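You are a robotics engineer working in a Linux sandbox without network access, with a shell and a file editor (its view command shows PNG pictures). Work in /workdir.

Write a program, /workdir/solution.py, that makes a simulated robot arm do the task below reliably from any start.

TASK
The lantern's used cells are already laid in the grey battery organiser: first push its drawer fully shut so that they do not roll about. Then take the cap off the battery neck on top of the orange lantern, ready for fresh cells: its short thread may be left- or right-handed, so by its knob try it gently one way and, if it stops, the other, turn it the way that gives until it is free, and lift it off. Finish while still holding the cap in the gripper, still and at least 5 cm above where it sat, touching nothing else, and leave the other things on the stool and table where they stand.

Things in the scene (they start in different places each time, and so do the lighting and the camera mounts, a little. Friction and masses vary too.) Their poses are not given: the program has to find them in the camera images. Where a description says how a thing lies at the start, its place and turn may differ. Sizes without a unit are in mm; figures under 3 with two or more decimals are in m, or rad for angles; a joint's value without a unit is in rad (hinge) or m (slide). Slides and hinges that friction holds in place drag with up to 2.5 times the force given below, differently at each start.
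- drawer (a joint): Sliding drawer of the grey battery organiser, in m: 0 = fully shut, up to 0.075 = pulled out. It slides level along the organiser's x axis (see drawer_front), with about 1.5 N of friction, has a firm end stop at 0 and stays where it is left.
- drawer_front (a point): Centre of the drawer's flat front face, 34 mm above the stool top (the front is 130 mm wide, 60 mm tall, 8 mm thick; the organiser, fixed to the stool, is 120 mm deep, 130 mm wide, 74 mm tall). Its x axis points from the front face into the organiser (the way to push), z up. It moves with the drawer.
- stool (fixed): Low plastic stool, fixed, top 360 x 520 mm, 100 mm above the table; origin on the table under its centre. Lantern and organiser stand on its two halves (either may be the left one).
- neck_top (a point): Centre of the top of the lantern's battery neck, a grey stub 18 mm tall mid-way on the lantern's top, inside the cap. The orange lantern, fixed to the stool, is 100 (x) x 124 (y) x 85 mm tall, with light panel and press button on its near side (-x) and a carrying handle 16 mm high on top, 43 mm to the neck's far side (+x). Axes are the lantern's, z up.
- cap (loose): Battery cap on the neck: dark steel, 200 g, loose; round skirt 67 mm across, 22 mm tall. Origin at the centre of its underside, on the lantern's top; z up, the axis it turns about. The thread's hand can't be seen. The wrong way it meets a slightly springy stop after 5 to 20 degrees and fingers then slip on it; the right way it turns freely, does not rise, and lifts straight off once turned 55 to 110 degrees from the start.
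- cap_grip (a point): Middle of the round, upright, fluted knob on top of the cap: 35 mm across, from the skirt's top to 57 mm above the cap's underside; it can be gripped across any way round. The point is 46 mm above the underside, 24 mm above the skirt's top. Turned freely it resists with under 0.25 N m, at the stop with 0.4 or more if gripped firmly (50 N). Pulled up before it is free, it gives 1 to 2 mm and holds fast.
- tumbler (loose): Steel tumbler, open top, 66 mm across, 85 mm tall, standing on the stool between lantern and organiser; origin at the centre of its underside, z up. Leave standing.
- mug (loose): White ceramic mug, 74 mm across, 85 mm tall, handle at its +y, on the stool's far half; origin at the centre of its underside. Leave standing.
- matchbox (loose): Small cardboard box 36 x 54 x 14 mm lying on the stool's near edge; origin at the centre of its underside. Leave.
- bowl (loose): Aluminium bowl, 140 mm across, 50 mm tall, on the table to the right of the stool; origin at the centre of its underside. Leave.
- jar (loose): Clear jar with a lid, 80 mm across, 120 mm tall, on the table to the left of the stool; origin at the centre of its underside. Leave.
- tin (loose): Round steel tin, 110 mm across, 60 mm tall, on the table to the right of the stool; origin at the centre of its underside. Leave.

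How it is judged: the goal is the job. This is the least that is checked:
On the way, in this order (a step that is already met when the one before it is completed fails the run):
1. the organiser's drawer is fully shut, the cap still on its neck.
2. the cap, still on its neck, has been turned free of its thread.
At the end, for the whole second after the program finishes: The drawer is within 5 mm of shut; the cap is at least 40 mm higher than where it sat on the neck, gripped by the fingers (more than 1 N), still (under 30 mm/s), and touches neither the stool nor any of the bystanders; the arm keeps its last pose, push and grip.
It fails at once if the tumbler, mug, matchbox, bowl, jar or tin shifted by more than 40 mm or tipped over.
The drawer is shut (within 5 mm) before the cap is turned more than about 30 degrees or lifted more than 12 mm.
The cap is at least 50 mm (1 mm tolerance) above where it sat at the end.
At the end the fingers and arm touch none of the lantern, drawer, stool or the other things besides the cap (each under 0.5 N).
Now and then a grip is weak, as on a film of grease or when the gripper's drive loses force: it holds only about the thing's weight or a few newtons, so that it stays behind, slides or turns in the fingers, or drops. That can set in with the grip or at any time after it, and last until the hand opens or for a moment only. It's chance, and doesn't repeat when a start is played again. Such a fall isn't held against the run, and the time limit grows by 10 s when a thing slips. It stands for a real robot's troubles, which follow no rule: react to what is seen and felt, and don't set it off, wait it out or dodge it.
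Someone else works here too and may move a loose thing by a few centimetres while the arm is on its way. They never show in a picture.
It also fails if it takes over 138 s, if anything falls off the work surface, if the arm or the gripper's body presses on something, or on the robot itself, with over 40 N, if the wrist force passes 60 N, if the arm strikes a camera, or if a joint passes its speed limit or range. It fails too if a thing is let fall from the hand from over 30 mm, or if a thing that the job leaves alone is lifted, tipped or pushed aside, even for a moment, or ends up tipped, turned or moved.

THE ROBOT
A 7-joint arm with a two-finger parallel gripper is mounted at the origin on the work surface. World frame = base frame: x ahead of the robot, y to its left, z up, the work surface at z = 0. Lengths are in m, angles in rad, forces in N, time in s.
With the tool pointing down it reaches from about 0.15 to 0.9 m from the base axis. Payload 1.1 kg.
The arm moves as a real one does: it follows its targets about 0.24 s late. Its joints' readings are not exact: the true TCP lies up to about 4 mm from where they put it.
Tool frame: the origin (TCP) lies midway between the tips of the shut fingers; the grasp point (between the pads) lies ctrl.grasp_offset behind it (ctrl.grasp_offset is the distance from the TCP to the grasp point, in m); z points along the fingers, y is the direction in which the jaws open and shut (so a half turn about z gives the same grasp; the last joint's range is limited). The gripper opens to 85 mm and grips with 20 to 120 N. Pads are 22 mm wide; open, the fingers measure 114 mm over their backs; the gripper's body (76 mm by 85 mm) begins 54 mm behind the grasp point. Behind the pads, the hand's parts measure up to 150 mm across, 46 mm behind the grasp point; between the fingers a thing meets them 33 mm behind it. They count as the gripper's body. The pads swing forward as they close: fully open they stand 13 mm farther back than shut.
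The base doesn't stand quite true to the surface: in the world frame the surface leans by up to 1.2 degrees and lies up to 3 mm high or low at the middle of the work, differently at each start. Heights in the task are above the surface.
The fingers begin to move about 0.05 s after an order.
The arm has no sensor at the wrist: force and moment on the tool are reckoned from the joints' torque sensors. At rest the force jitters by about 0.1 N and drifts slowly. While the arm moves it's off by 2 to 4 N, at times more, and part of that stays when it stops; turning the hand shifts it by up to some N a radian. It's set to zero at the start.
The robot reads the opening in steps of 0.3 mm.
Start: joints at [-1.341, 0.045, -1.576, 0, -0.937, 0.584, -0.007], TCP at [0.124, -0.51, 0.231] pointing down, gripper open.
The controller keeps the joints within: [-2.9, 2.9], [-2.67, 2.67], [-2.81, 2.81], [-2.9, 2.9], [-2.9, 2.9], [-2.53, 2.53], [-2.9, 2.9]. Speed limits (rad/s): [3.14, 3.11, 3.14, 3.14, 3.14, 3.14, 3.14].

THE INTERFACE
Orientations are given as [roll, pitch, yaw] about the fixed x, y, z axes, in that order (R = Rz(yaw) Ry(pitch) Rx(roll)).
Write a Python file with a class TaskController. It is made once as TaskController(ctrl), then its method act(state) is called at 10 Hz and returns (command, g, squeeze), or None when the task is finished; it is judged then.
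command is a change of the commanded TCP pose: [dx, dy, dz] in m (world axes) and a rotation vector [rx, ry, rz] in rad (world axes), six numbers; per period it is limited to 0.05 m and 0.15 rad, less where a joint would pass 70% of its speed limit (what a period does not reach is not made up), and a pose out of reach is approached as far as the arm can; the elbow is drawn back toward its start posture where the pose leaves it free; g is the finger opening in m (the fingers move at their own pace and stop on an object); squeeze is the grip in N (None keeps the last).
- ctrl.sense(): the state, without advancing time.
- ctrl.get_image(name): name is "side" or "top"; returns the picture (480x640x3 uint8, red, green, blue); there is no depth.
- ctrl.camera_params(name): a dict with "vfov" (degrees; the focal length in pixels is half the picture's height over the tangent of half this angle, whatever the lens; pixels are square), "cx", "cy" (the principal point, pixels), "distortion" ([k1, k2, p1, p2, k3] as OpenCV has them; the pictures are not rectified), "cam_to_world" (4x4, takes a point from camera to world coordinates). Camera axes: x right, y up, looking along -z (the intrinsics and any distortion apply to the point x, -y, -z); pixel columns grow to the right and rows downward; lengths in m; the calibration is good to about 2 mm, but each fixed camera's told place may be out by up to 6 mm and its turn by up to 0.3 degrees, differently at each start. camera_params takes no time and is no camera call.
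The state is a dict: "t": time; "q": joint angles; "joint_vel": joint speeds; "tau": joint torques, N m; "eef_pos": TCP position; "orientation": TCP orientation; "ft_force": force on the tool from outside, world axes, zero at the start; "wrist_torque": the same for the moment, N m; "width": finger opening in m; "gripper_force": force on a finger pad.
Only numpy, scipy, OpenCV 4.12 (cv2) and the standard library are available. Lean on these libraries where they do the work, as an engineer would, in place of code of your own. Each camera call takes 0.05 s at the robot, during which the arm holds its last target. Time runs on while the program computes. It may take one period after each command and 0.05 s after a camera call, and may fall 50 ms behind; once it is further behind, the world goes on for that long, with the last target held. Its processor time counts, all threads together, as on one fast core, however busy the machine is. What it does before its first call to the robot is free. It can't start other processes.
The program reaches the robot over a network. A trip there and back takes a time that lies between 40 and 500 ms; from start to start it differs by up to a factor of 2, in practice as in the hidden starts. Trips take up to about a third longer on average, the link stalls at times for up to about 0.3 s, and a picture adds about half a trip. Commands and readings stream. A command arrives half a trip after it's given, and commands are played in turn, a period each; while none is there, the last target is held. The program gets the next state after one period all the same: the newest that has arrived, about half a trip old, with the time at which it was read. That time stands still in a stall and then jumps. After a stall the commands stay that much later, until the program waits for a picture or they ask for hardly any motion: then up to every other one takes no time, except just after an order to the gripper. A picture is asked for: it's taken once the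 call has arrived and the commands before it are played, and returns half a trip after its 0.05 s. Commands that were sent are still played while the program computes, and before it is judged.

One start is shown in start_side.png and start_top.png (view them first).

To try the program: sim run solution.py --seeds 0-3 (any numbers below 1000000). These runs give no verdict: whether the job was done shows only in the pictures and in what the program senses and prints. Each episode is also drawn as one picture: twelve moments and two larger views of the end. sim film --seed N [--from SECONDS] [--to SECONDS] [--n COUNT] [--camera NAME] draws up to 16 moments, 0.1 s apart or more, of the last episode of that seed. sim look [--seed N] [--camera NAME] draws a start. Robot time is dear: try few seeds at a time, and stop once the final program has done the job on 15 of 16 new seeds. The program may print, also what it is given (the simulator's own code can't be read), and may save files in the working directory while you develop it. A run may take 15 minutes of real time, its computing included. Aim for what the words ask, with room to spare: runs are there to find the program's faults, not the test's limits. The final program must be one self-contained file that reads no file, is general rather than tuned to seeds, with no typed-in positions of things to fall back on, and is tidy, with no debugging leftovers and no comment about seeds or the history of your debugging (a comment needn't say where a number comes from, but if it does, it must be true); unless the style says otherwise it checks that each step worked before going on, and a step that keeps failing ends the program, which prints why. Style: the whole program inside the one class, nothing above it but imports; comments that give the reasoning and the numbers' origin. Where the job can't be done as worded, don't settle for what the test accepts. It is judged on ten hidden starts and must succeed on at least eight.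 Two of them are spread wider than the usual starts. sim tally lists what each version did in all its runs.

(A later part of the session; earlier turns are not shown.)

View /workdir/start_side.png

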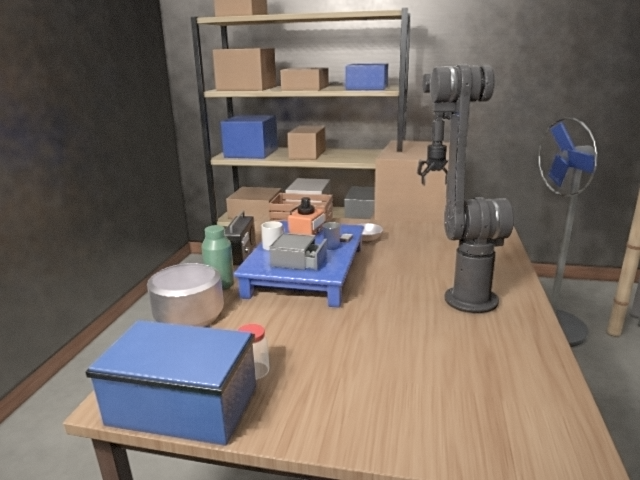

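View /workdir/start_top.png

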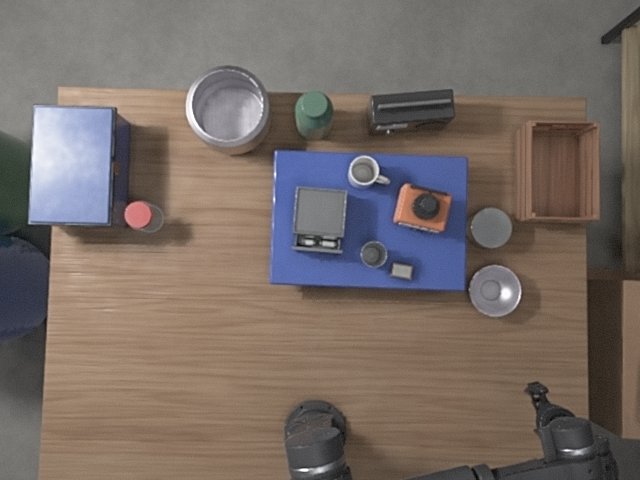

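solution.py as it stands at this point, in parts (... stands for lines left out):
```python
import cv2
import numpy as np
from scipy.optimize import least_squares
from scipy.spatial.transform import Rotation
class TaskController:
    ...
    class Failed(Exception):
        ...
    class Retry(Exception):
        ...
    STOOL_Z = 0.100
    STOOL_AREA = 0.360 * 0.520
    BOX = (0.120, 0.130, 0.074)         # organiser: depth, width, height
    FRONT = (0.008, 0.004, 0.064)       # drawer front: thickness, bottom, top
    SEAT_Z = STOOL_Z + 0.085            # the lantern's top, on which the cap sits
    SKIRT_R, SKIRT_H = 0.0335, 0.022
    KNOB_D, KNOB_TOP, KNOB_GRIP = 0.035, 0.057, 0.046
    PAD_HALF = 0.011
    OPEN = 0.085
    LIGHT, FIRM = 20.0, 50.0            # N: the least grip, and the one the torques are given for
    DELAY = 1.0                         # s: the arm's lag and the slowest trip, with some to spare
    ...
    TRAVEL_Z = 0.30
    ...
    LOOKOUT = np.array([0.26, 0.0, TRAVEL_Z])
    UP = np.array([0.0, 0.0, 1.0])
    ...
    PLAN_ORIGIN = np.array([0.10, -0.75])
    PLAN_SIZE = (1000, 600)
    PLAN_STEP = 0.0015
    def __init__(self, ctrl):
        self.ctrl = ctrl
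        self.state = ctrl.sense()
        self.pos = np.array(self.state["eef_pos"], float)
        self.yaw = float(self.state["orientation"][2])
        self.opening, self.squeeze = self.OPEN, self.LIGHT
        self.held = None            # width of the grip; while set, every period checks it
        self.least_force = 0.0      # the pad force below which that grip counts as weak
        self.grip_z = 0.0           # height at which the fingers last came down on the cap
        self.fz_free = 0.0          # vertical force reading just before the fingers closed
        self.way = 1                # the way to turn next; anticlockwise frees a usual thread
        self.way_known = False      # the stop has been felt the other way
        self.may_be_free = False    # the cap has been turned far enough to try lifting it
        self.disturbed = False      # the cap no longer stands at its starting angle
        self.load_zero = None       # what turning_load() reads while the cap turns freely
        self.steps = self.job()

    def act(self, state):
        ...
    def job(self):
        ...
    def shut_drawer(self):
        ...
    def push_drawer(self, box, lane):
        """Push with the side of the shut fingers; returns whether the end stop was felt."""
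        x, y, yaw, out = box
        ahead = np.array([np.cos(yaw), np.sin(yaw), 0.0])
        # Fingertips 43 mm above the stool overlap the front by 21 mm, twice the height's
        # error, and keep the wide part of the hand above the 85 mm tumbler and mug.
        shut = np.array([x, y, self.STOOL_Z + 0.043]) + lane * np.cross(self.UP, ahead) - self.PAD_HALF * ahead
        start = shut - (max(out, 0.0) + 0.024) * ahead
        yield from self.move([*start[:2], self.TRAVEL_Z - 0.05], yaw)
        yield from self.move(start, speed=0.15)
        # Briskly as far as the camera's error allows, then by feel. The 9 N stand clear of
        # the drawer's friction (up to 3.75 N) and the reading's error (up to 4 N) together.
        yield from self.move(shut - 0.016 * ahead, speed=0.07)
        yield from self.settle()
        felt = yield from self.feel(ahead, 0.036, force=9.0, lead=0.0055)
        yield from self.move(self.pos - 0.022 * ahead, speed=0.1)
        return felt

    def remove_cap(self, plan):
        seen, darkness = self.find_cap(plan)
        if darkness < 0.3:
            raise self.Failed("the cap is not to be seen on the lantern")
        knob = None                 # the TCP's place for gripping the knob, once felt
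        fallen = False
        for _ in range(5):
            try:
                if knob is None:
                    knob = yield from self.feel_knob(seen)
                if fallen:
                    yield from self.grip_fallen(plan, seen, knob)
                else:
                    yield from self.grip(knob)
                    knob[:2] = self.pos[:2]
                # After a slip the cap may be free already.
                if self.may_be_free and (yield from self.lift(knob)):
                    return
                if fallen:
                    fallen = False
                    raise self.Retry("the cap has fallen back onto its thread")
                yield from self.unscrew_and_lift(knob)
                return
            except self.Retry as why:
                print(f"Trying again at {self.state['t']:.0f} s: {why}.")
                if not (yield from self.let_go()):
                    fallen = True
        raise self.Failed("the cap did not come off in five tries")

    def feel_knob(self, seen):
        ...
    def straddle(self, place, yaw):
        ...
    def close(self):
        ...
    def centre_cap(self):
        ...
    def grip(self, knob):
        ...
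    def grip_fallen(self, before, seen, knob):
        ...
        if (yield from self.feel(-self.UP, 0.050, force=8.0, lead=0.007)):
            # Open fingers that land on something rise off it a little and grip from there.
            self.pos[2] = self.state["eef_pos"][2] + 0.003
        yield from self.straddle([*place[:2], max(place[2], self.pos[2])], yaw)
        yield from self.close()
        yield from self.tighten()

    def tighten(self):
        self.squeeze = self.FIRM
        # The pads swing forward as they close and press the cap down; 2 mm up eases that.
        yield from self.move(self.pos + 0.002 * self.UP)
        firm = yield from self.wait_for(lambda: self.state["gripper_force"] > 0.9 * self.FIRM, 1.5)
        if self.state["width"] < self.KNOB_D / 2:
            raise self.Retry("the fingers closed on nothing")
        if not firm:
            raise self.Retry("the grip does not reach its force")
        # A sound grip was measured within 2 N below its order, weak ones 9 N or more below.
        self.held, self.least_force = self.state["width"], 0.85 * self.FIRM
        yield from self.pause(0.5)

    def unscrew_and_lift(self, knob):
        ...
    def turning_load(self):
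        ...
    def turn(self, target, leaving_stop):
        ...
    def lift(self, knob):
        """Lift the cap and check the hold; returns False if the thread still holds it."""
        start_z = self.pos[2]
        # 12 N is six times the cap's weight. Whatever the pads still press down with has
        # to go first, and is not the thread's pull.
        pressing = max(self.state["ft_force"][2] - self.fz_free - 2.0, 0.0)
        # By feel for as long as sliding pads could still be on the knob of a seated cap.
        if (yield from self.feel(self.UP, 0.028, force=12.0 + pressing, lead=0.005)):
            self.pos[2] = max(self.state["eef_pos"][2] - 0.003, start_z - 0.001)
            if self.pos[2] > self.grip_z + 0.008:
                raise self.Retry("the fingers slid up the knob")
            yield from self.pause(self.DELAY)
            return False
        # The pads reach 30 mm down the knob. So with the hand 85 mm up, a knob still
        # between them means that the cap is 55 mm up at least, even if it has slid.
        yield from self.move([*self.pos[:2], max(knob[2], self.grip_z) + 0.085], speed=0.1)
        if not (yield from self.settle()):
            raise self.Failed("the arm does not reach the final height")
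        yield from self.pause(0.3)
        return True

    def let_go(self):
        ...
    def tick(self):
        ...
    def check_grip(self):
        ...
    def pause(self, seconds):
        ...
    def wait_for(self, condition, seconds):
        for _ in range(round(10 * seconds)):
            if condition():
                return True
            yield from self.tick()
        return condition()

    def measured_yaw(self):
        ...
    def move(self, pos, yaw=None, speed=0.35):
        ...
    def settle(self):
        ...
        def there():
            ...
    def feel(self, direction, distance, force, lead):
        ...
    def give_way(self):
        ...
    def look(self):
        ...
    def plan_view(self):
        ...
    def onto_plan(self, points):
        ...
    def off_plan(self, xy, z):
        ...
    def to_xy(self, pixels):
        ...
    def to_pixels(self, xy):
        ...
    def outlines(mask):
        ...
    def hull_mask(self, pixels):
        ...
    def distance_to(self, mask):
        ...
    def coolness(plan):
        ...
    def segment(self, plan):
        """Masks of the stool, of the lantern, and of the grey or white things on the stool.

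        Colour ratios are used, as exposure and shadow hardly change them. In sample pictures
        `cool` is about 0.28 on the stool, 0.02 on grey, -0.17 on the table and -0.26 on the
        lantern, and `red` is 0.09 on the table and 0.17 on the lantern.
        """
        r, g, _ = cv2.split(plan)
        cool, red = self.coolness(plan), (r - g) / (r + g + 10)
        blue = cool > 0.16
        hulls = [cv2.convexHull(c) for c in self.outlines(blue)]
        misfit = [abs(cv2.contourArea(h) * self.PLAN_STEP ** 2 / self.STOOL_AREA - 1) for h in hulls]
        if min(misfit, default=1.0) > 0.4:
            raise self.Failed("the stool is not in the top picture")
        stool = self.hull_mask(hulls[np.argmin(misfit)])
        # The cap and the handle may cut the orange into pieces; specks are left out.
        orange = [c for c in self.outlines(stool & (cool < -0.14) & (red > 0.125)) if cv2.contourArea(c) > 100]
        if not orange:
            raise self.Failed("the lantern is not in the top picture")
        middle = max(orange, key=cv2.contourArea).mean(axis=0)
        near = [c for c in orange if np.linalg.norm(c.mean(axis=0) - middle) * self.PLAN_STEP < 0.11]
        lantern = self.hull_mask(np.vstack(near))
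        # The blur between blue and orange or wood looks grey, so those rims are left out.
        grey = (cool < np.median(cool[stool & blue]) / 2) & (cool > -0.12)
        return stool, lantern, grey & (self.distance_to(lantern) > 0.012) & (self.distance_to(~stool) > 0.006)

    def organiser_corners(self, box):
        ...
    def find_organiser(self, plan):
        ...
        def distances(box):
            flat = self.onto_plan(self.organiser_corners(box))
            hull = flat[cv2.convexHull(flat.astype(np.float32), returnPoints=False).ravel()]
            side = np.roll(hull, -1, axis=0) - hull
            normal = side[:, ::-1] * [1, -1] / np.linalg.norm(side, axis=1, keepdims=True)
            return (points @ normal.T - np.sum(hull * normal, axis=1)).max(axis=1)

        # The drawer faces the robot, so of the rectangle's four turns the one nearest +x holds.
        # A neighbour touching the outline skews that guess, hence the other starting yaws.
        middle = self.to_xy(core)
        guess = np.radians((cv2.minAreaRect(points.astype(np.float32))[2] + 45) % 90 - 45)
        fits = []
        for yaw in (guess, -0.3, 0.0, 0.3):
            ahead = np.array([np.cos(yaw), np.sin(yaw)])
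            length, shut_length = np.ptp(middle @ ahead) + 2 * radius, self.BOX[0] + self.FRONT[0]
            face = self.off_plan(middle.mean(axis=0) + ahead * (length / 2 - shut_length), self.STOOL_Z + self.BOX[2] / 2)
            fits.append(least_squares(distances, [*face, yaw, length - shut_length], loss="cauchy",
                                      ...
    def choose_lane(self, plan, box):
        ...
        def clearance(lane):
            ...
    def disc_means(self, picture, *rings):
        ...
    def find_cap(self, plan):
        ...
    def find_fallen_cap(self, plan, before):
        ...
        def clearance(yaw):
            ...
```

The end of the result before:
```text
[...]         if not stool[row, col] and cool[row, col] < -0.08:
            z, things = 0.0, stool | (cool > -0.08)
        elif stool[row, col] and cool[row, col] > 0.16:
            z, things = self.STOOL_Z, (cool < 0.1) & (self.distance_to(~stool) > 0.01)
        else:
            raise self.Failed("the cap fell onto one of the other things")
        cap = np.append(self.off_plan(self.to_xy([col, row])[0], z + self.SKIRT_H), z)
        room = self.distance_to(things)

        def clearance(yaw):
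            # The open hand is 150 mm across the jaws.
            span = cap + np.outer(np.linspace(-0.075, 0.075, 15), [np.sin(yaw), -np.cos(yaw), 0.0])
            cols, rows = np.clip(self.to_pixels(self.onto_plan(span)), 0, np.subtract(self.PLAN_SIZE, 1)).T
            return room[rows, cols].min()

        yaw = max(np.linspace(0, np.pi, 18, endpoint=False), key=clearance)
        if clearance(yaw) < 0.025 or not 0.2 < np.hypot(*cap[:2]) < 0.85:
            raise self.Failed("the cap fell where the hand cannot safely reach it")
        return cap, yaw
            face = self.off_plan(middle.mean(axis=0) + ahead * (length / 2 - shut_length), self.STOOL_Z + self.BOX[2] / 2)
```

```bash
cd /workdir; python3 - <<'E'
s=open('solution.py').read()
def rep(a,b):
    global s
    assert s.count(a)==1,a
    s=s.replace(a,b)
rep("""        hulls = [cv2.convexHull(c) for c in self.outlines(blue)]
        misfit = [abs(cv2.contourArea(h) * self.PLAN_STEP ** 2 / self.STOOL_AREA - 1) for h in hulls]
        if min(misfit, default=1.0) > 0.4:
            raise self.Failed("the stool is not in the top picture")
        stool = self.hull_mask(hulls[np.argmin(misfit)])
""","""        hull = max(map(cv2.convexHull, self.outlines(blue)), key=cv2.contourArea, default=None)
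        if hull is None or cv2.contourArea(hull) * self.PLAN_STEP ** 2 < 0.6 * self.STOOL_AREA:
            raise self.Failed("the stool is not in the top picture")
        stool = self.hull_mask(hull)
""")
rep("""            face = self.off_plan(middle.mean(axis=0) + ahead * (length / 2 - shut_length), self.STOOL_Z + self.BOX[2] / 2)
""","""            face = middle.mean(axis=0) + ahead * (length / 2 - shut_length)
            face = self.off_plan(face, self.STOOL_Z + self.BOX[2] / 2)
""")
rep("""by 21 mm, twice the height's
        # error, and keep""","""by 21 mm, well over the height's
        # error, and keep""")
rep("""        self.steps = self.job()""","""        self.eye = None             # the top camera's position
        self.steps = self.job()""")
rep("""    def tighten(self):
""","""    def tighten(self):
        \"\"\"Raise the grip to firm, check it, and watch it from then on.\"\"\"
""")
rep("""    def remove_cap(self, plan):
""","""    def remove_cap(self, plan):
        \"\"\"Grip, unscrew and lift the cap, taking a fresh hold whenever one fails.\"\"\"
""")
rep("""        return True

    def let_go""","""        return True

    def let_go""")
open('solution.py','w').write(s)
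E
mkdir -p looks; for s in $(seq 100 169); do f=$(sim look --seed $s --camera top | sed 's/picture: //'); cp $f looks/$s.png; done; cat > tl.py <<'E'
import pickle,numpy as np,solution,cv2,glob
d=pickle.load(open('data/s0.pkl','rb'))
class C:
    def sense(s): return d['st']
    def get_image(s,n): return s.im
    def camera_params(s,n): return d['top_p']
c=C();t=solution.TaskController(c);A=[];T=[];bad={}
rng=np.random.default_rng(0)
for f in sorted(glob.glob('looks/*.png')):
    im=cv2.imread(f)[...,::-1];ref=None
    for name,g,off in(('plain',[1,1,1],0),('warm',[1.08,1,.92],0),('cold',[.92,1,1.08],0),('dark',[.4]*3,0),('bright',[1.45]*3,0),('haze',[.8]*3,35)):
        c.im=np.clip(im*np.array(g)+off+(name=='dark')*rng.normal(0,3,im.shape),0,255).astype(np.uint8)
        try:
            p=t.plan_view();b=t.find_organiser(p);l=t.choose_lane(p,b);k,dk=t.find_cap(p);r=np.r_[b,k[:2],dk]
            if ref is None:
                ref=r;A.append(r);q=p.astype(np.uint8)
                cv2.polylines(q,[cv2.convexHull(t.to_pixels(t.onto_plan(t.organiser_corners(b))))],True,(0,255,0),2);cv2.circle(q,tuple(map(int,t.to_pixels(t.onto_plan(k+[0,0,.011]))[0])),24,(255,255,0),2)
                T.append(cv2.resize(q[160:500,180:820][::-1,::-1],None,fx=.35,fy=.35,interpolation=cv2.INTER_AREA))
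            elif abs(r-ref)[[0,1,3,4,5]].max()>.005 or dk<.3: bad.setdefault(name,[]).append((f[6:9],abs(r-ref).round(3).tolist()))
        except t.Failed as e: bad.setdefault(name,[]).append((f[6:9],str(e)))
A=np.array(A);print(len(A),A.min(0).round(3),A.max(0).round(3))
for k,v in bad.items(): print(k,len(v),v[:4])
while len(T)%7:T.append(T[0]*0)
cv2.imwrite('T.png',np.vstack([np.hstack(T[i:i+7]) for i in range(0,len(T),7)])[...,::-1])
E
python3 tl.py
```

View /workdir/T.png

```text
70 [ 0.481 -0.301 -0.207  0.027  0.535 -0.275  0.594] [0.586 0.284 0.297 0.059 0.663 0.33  1.083]
haze 4 [('125', [0.0, 0.0, 0.005, 0.001, 0.01, 0.02, 0.302]), ('142', [0.001, 0.0, 0.004, 0.002, 0.004, 0.016, 0.247]), ('144', [0.0, 0.0, 0.001, 0.001, 0.04, 0.013, 0.358]), ('165', [0.0, 0.0, 0.006, 0.0, 0.018, 0.028, 0.424])]
cold 7 [('127', [0.002, 0.002, 0.022, 0.004, 0.04, 0.021, 0.415]), ('142', [0.002, 0.001, 0.011, 0.003, 0.034, 0.025, 0.451]), ('144', [0.002, 0.002, 0.014, 0.004, 0.04, 0.016, 0.326]), ('147', 'the lantern is not in the top picture')]
```

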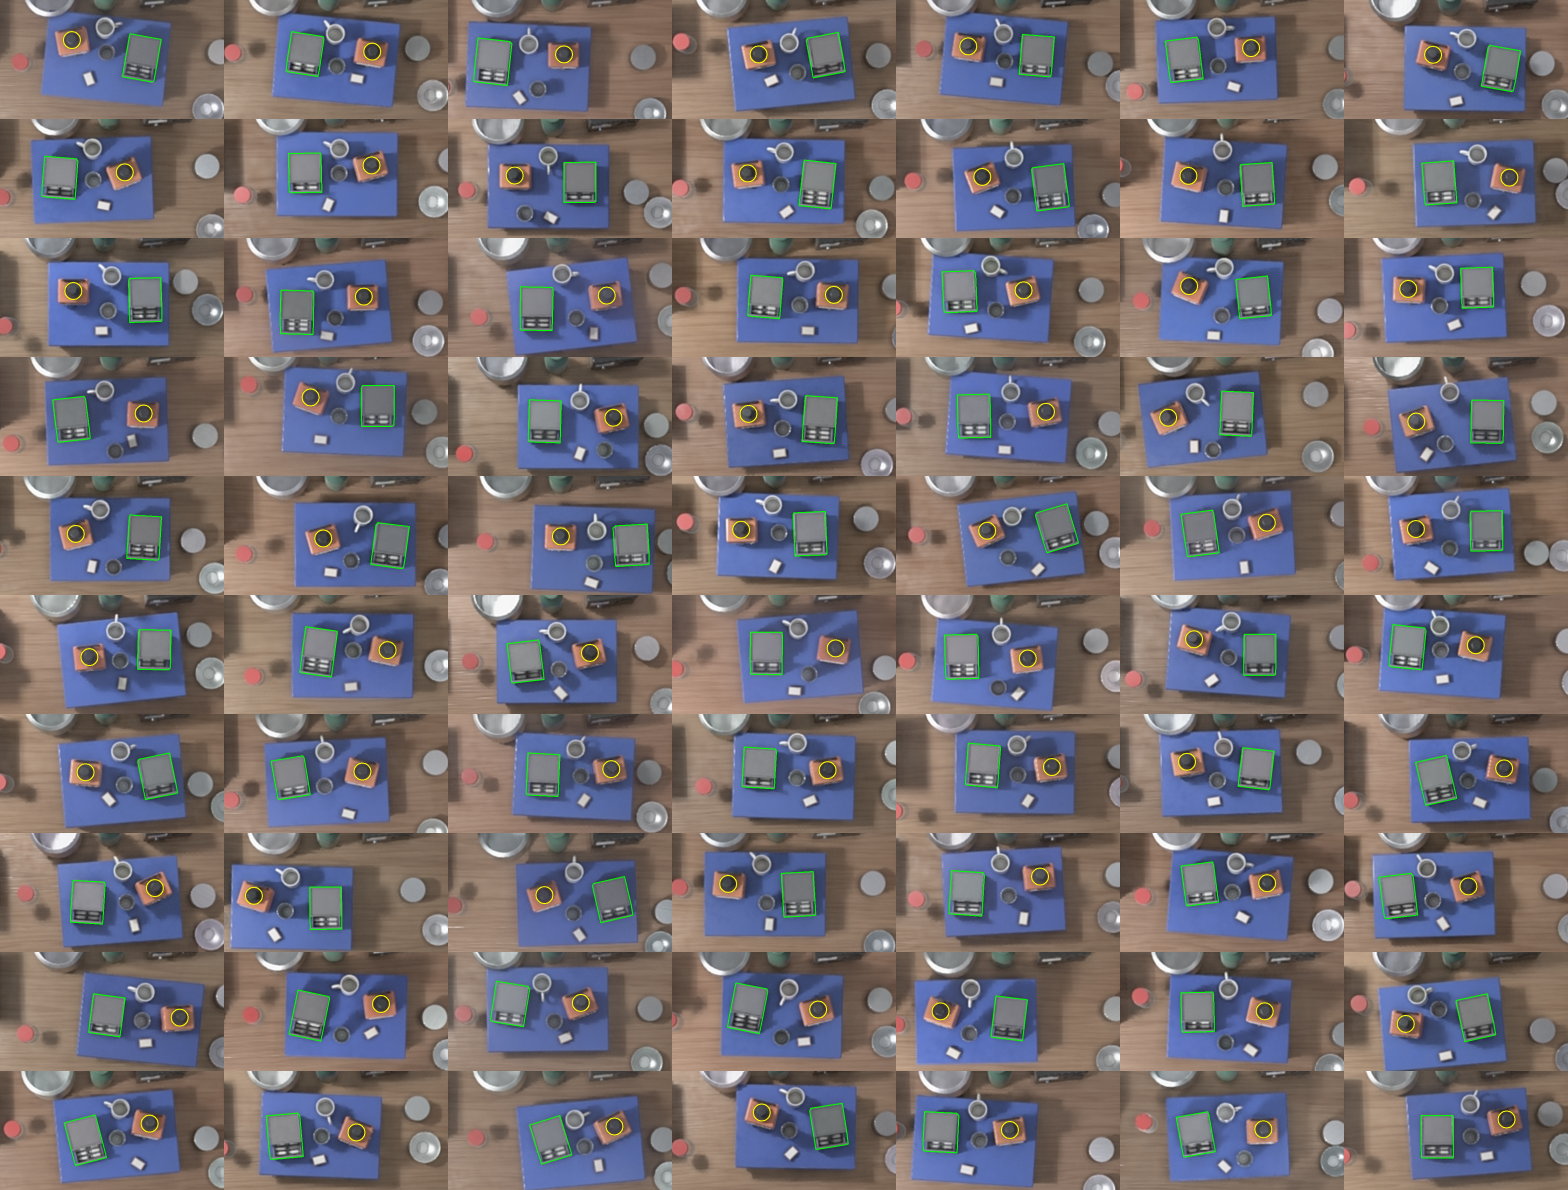

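```bash
cd /workdir; python3 - <<'E'
s=open('solution.py').read()
def rep(a,b):
    global s
    assert s.count(a)==1,a
    s=s.replace(a,b)
rep("""        # The cap and the handle may cut the orange into pieces; specks are left out.
        orange = [c for c in self.outlines(stool & (cool < -0.14) & (red > 0.125)) if cv2.contourArea(c) > 100]
""","""        # The orange covers over 2 % of the stool, which gives its redness in this light.
        # The cap and the handle may cut it into pieces; specks are left out.
        reddest = stool & (cool < -0.07) & (red > 0.68 * np.percentile(red[stool], 98))
        orange = [c for c in self.outlines(reddest) if cv2.contourArea(c) > 100]
""")
open('solution.py','w').write(s)
E
python3 tl.py && sim run solution.py --seeds 200-207
```

```text
70 [ 0.481 -0.301 -0.207  0.027  0.535 -0.275  0.588] [0.586 0.284 0.297 0.059 0.663 0.33  1.078]
cold 2 [('151', [0.001, 0.006, 0.003, 0.004, 0.0, 0.0, 0.135]), ('167', [0.001, 0.007, 0.029, 0.003, 0.0, 0.0, 0.13])]
seed 200: ran (56.67 s, 0.12 s of it while the program computed)
  peaks (forces smoothed over 0.04 s; joint_speed as a share of its limit): {'wrist_N': 23.33, 'joint_speed': 0.41}
  printed:
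    Done: the drawer is shut and the cap is held above the lantern.
seed 201: ran (57.7 s, 0.17 s of it while the program computed)
  peaks (forces smoothed over 0.04 s; joint_speed as a share of its limit): {'wrist_N': 22.22, 'joint_speed': 0.41}
  printed:
    Done: the drawer is shut and the cap is held above the lantern.
seed 202: ran (56.04 s, 0.1 s of it while the program computed)
  peaks (forces smoothed over 0.04 s; joint_speed as a share of its limit): {'wrist_N': 21.13, 'joint_speed': 0.41}
  printed:
    Done: the drawer is shut and the cap is held above the lantern.
seed 203: ran (61.55 s, 0.19 s of it while the program computed)
  peaks (forces smoothed over 0.04 s; joint_speed as a share of its limit): {'wrist_N': 23.21, 'joint_speed': 0.41}
  printed:
    Done: the drawer is shut and the cap is held above the lantern.
seed 204: ran (54.07 s, 0.11 s of it while the program computed)
  peaks (forces smoothed over 0.04 s; joint_speed as a share of its limit): {'wrist_N': 27.21, 'joint_speed': 0.41}
  printed:
    Done: the drawer is shut and the cap is held above the lantern.
seed 205: ran (54.31 s, 0.1 s of it while the program computed)
  peaks (forces smoothed over 0.04 s; joint_speed as a share of its limit): {'wrist_N': 23.12, 'joint_speed': 0.41}
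  printed:
    Done: the drawer is shut and the cap is held above the lantern.
seed 206: ran (61.1 s, 0.1 s of it while the program computed)
  peaks (forces smoothed over 0.04 s; joint_speed as a share of its limit): {'wrist_N': 23.16, 'joint_speed': 0.41}
  printed:
    Done: the drawer is shut and the cap is held above the lantern.
seed 207: ran (55.25 s, 0.2 s of it while the program computed)
  peaks (forces smoothed over 0.04 s; joint_speed as a share of its limit): {'wrist_N': 22.0, 'joint_speed': 0.43}
  printed:
    Done: the drawer is shut and the cap is held above the lantern.
seed 200 drawn, picture: /workdir/pics/film_56_200.png
seed 201 drawn, picture: /workdir/pics/film_56_201.png
seed 202 drawn, picture: /workdir/pics/film_56_202.png
seed 203 drawn, picture: /workdir/pics/film_56_203.png
seed 204 drawn, picture: /workdir/pics/film_56_204.png
seed 205 drawn, picture: /workdir/pics/film_56_205.png
seed 206 drawn, picture: /workdir/pics/film_56_206.png
seed 207 drawn, picture: /workdir/pics/film_56_207.png
8 run
```

```bash
cd /workdir; sim run solution.py --seeds 208-215 | grep -v printed; python3 - <<'E'
import cv2,numpy as np,glob
for part,rng in enumerate((range(200,208),range(208,216))):
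    T=[]
    for s in rng:
        im=cv2.imread(glob.glob(f'pics/film_*_{s}.png')[0])
        a=np.hstack([im[675+60:675+310,170:480],cv2.resize(im[675+125:675+325,780:980],(250,250),interpolation=cv2.INTER_CUBIC)])
        a=cv2.resize(a,None,fx=1.45,fy=1.45,interpolation=cv2.INTER_CUBIC);cv2.putText(a,str(s),(5,20),0,.7,(0,255,255),2);T.append(a)
    cv2.imwrite(f'E{part}.png',np.vstack([np.hstack(T[i:i+2]) for i in range(0,8,2)]))
E
```

View /workdir/E0.png

View /workdir/E1.png

```text
seed 208: ran (62.13 s, 0.17 s of it while the program computed)
  peaks (forces smoothed over 0.04 s; joint_speed as a share of its limit): {'wrist_N': 20.04, 'joint_speed': 0.41}
    Done: the drawer is shut and the cap is held above the lantern.
seed 209: ran (60.98 s, 0.14 s of it while the program computed)
  peaks (forces smoothed over 0.04 s; joint_speed as a share of its limit): {'wrist_N': 29.85, 'joint_speed': 0.45}
    Done: the drawer is shut and the cap is held above the lantern.
seed 210: ran (60.02 s, 0.11 s of it while the program computed)
  peaks (forces smoothed over 0.04 s; joint_speed as a share of its limit): {'wrist_N': 36.3, 'joint_speed': 0.41}
    Done: the drawer is shut and the cap is held above the lantern.
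seed 211: ran (72.57 s, 0.17 s of it while the program computed)
  peaks (forces smoothed over 0.04 s; joint_speed as a share of its limit): {'wrist_N': 22.6, 'joint_speed': 0.4}
    Trying again at 46 s: the grip went weak.
    Done: the drawer is shut and the cap is held above the lantern.
seed 212: ran (50.64 s, 0.05 s of it while the program computed)
  peaks (forces smoothed over 0.04 s; joint_speed as a share of its limit): {'wrist_N': 26.02, 'joint_speed': 0.41}
    Done: the drawer is shut and the cap is held above the lantern.
seed 213: ran (57.05 s, 0.28 s of it while the program computed)
  peaks (forces smoothed over 0.04 s; joint_speed as a share of its limit): {'wrist_N': 23.35, 'joint_speed': 0.41}
    Done: the drawer is shut and the cap is held above the lantern.
seed 214: ran (60.33 s, 0.17 s of it while the program computed)
  peaks (forces smoothed over 0.04 s; joint_speed as a share of its limit): {'wrist_N': 22.72, 'joint_speed': 0.41}
    Done: the drawer is shut and the cap is held above the lantern.
seed 215: ran (54.83 s, 0.14 s of it while the program computed)
  peaks (forces smoothed over 0.04 s; joint_speed as a share of its limit): {'wrist_N': 23.33, 'joint_speed': 0.41}
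    Done: the drawer is shut and the cap is held above the lantern.
seed 208 drawn, picture: /workdir/pics/film_64_208.png
seed 209 drawn, picture: /workdir/pics/film_64_209.png
seed 210 drawn, picture: /workdir/pics/film_64_210.png
seed 211 drawn, picture: /workdir/pics/film_64_211.png
seed 212 drawn, picture: /workdir/pics/film_64_212.png
seed 213 drawn, picture: /workdir/pics/film_64_213.png
seed 214 drawn, picture: /workdir/pics/film_64_214.png
seed 215 drawn, picture: /workdir/pics/film_64_215.png
8 run
```

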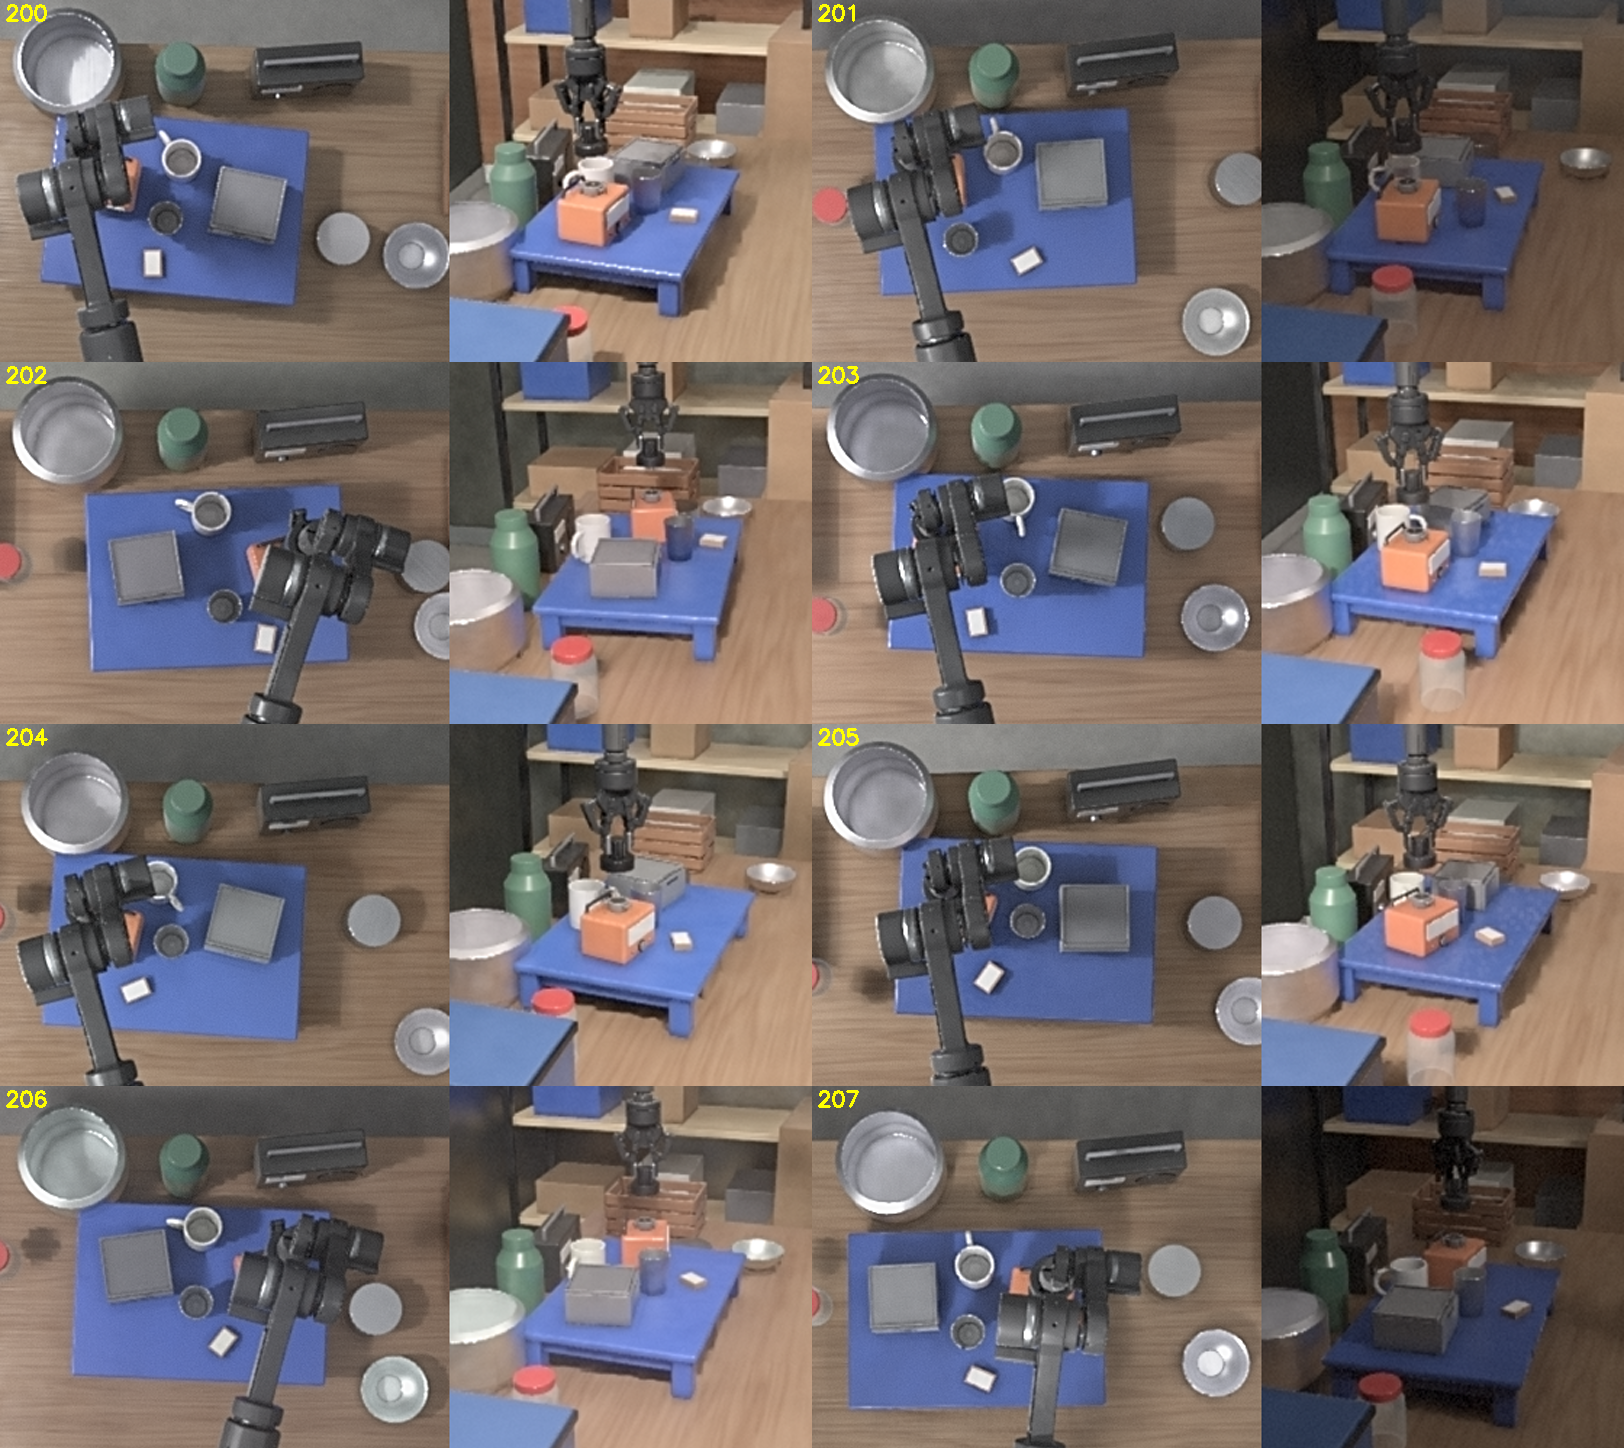

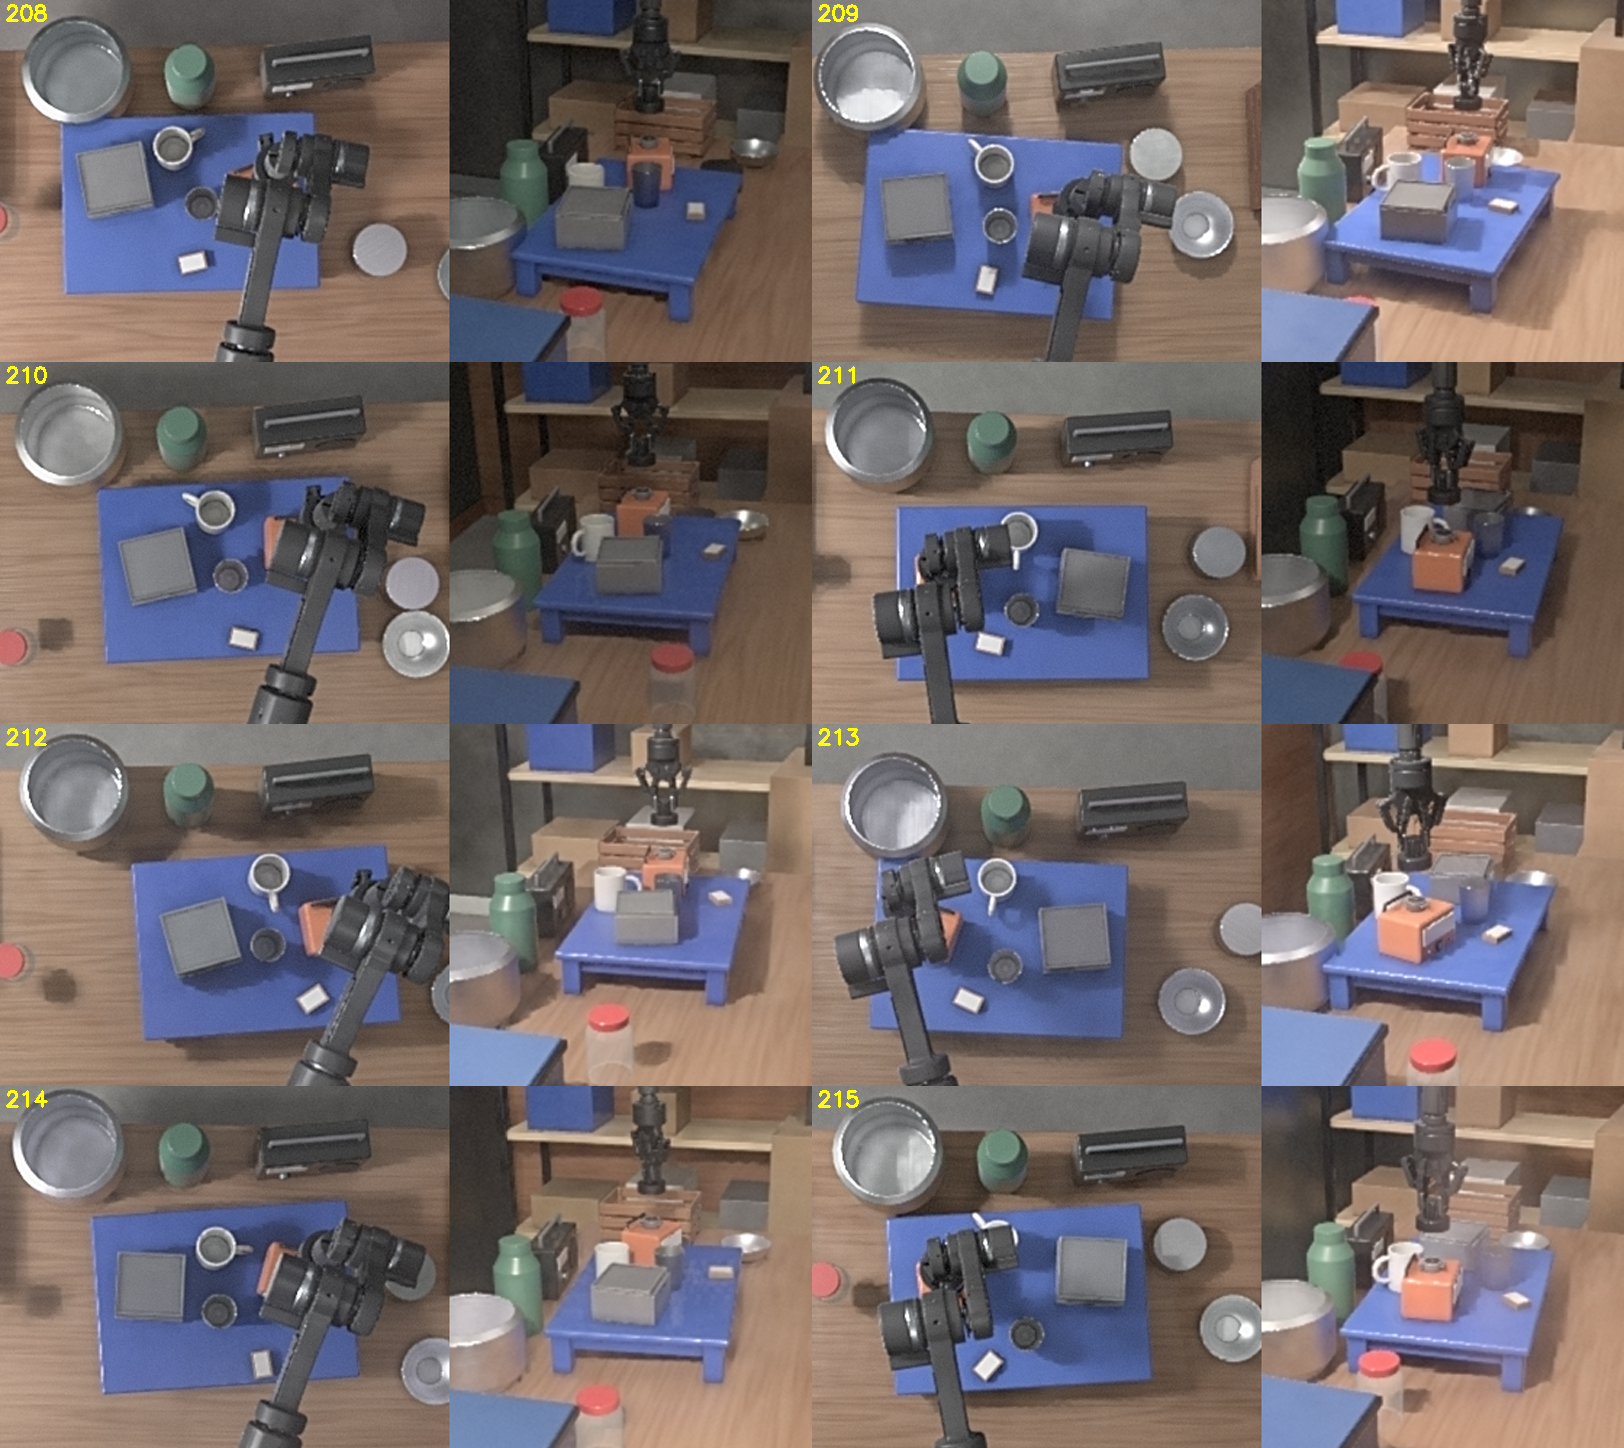

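```bash
cd /workdir; for s in $(seq 200 215); do f=$(sim look --seed $s --camera top | sed 's/picture: //'); cp $f looks/v$s.png; done; python3 - <<'E'
import cv2,numpy as np,glob
T=[]
for s in range(200,216):
    e=cv2.imread(glob.glob(f'pics/film_*_{s}.png')[0])[675:,:600];a=cv2.resize(cv2.imread(f'looks/v{s}.png'),(600,450),interpolation=cv2.INTER_AREA)
    a,e=[cv2.cvtColor(x,cv2.COLOR_BGR2GRAY).astype(float) for x in(a,e)];e*=np.median(a)/np.median(e)
    q=np.clip(np.dstack([e,e,a])*1.3,0,255).astype(np.uint8)[100:330,110:510].copy();cv2.putText(q,str(s),(5,20),0,.6,(0,255,255),2);T.append(q)
cv2.imwrite('T.png',np.vstack([np.hstack(T[i:i+4]) for i in range(0,16,4)]))
E
sim tally | tail -30; awk 'length>120' solution.py; grep -n -i -e seed -e open\( -e dbg solution.py
```

View /workdir/T.png

```text
version 1, grab.py: 4 runs, on seeds 0-3; peak wrist force 0 N, highest fall 0 mm, largest shift of a thing to be left alone 0 mm
version 2, grab.py: 16 runs, on seeds 4-19; peak wrist force 0 N, highest fall 0 mm, largest shift of a thing to be left alone 0 mm
version 3, exp1.py: 1 runs, on seeds 0; peak wrist force 23 N, highest fall 0 mm, largest shift of a thing to be left alone 0 mm
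version 4, exp2.py: 1 runs, on seeds 0; peak wrist force 26 N, highest fall 1 mm, largest shift of a thing to be left alone 0 mm
version 5, dbg.py: 2 runs, on seeds 0-1; peak wrist force 22 N, highest fall 0 mm, largest shift of a thing to be left alone 0 mm
version 6, dbg_drop.py: 3 runs, on seeds 0,2,5; peak wrist force 27 N, highest fall 65 mm, largest shift of a thing to be left alone 45 mm
version 7, dbg_drop.py: 4 runs, on seeds 2,5-7; peak wrist force 25 N, highest fall 26 mm, largest shift of a thing to be left alone 0 mm
version 8, dbg_over.py: 2 runs, on seeds 5-6; peak wrist force 31 N, highest fall 0 mm, largest shift of a thing to be left alone 0 mm
version 9, dbg.py: 6 runs, on seeds 6-10,13; peak wrist force 26 N, highest fall 0 mm, largest shift of a thing to be left alone 0 mm
version 10, dbg_inj.py: 5 runs, on seeds 5-7,9-10; peak wrist force 50 N, highest fall 2 mm, largest shift of a thing to be left alone 0 mm
version 11, dbg_inj.py: 4 runs, on seeds 5-6,9-10; peak wrist force 29 N, highest fall 1 mm, largest shift of a thing to be left alone 0 mm
version 12, solution.py as it stands: 16 runs, on seeds 200-215; peak wrist force 36 N, highest fall 0 mm, largest shift of a thing to be left alone 0 mm
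```

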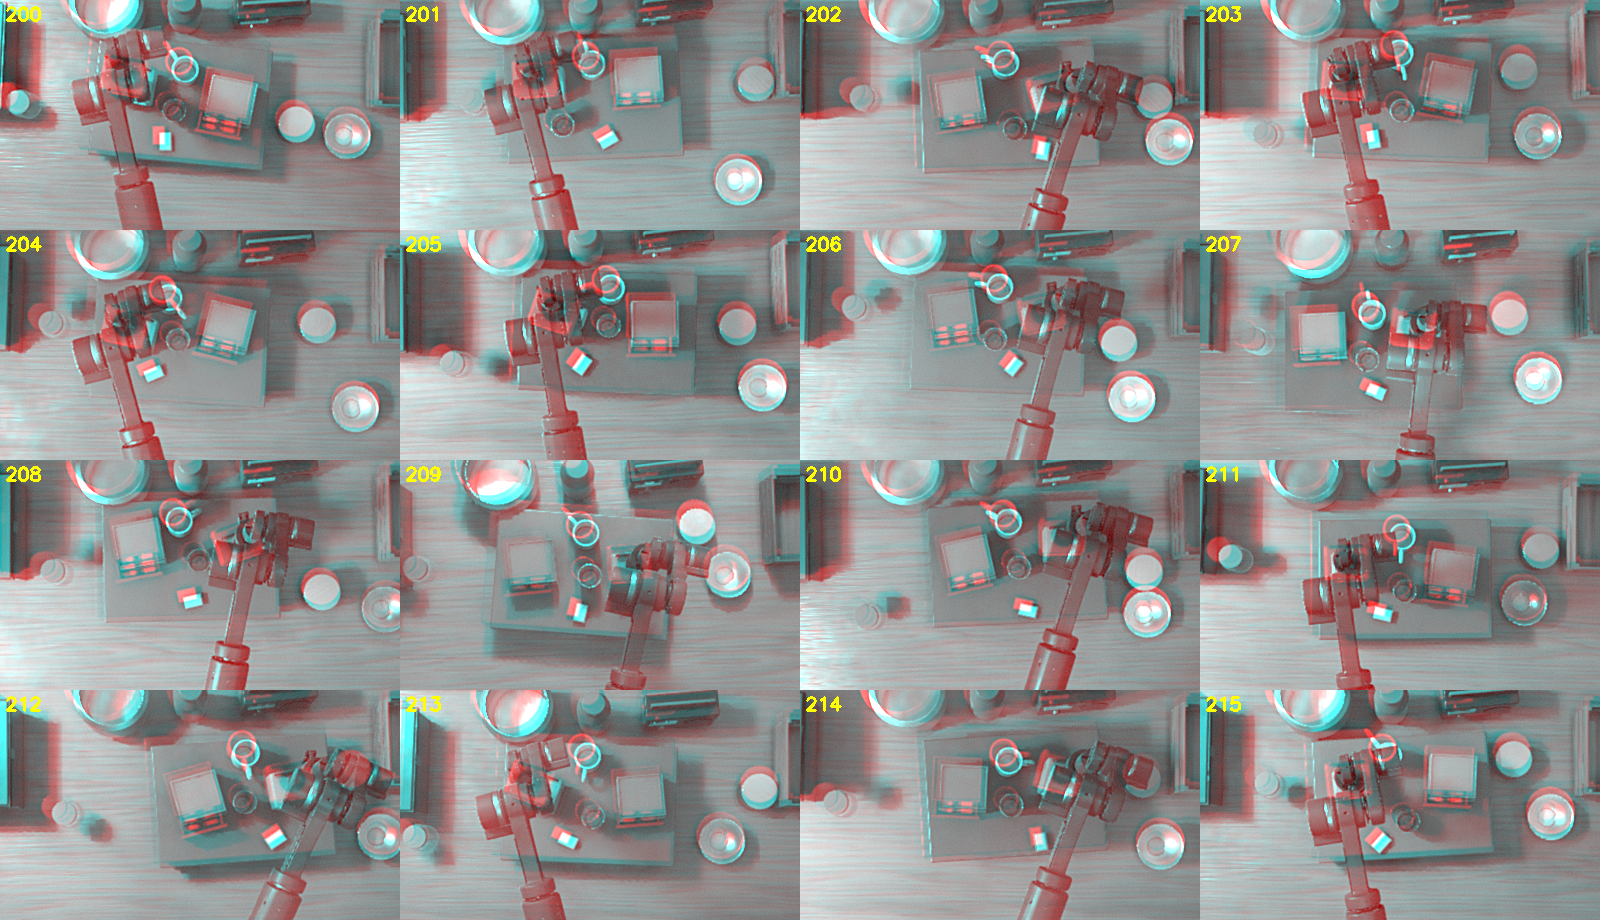

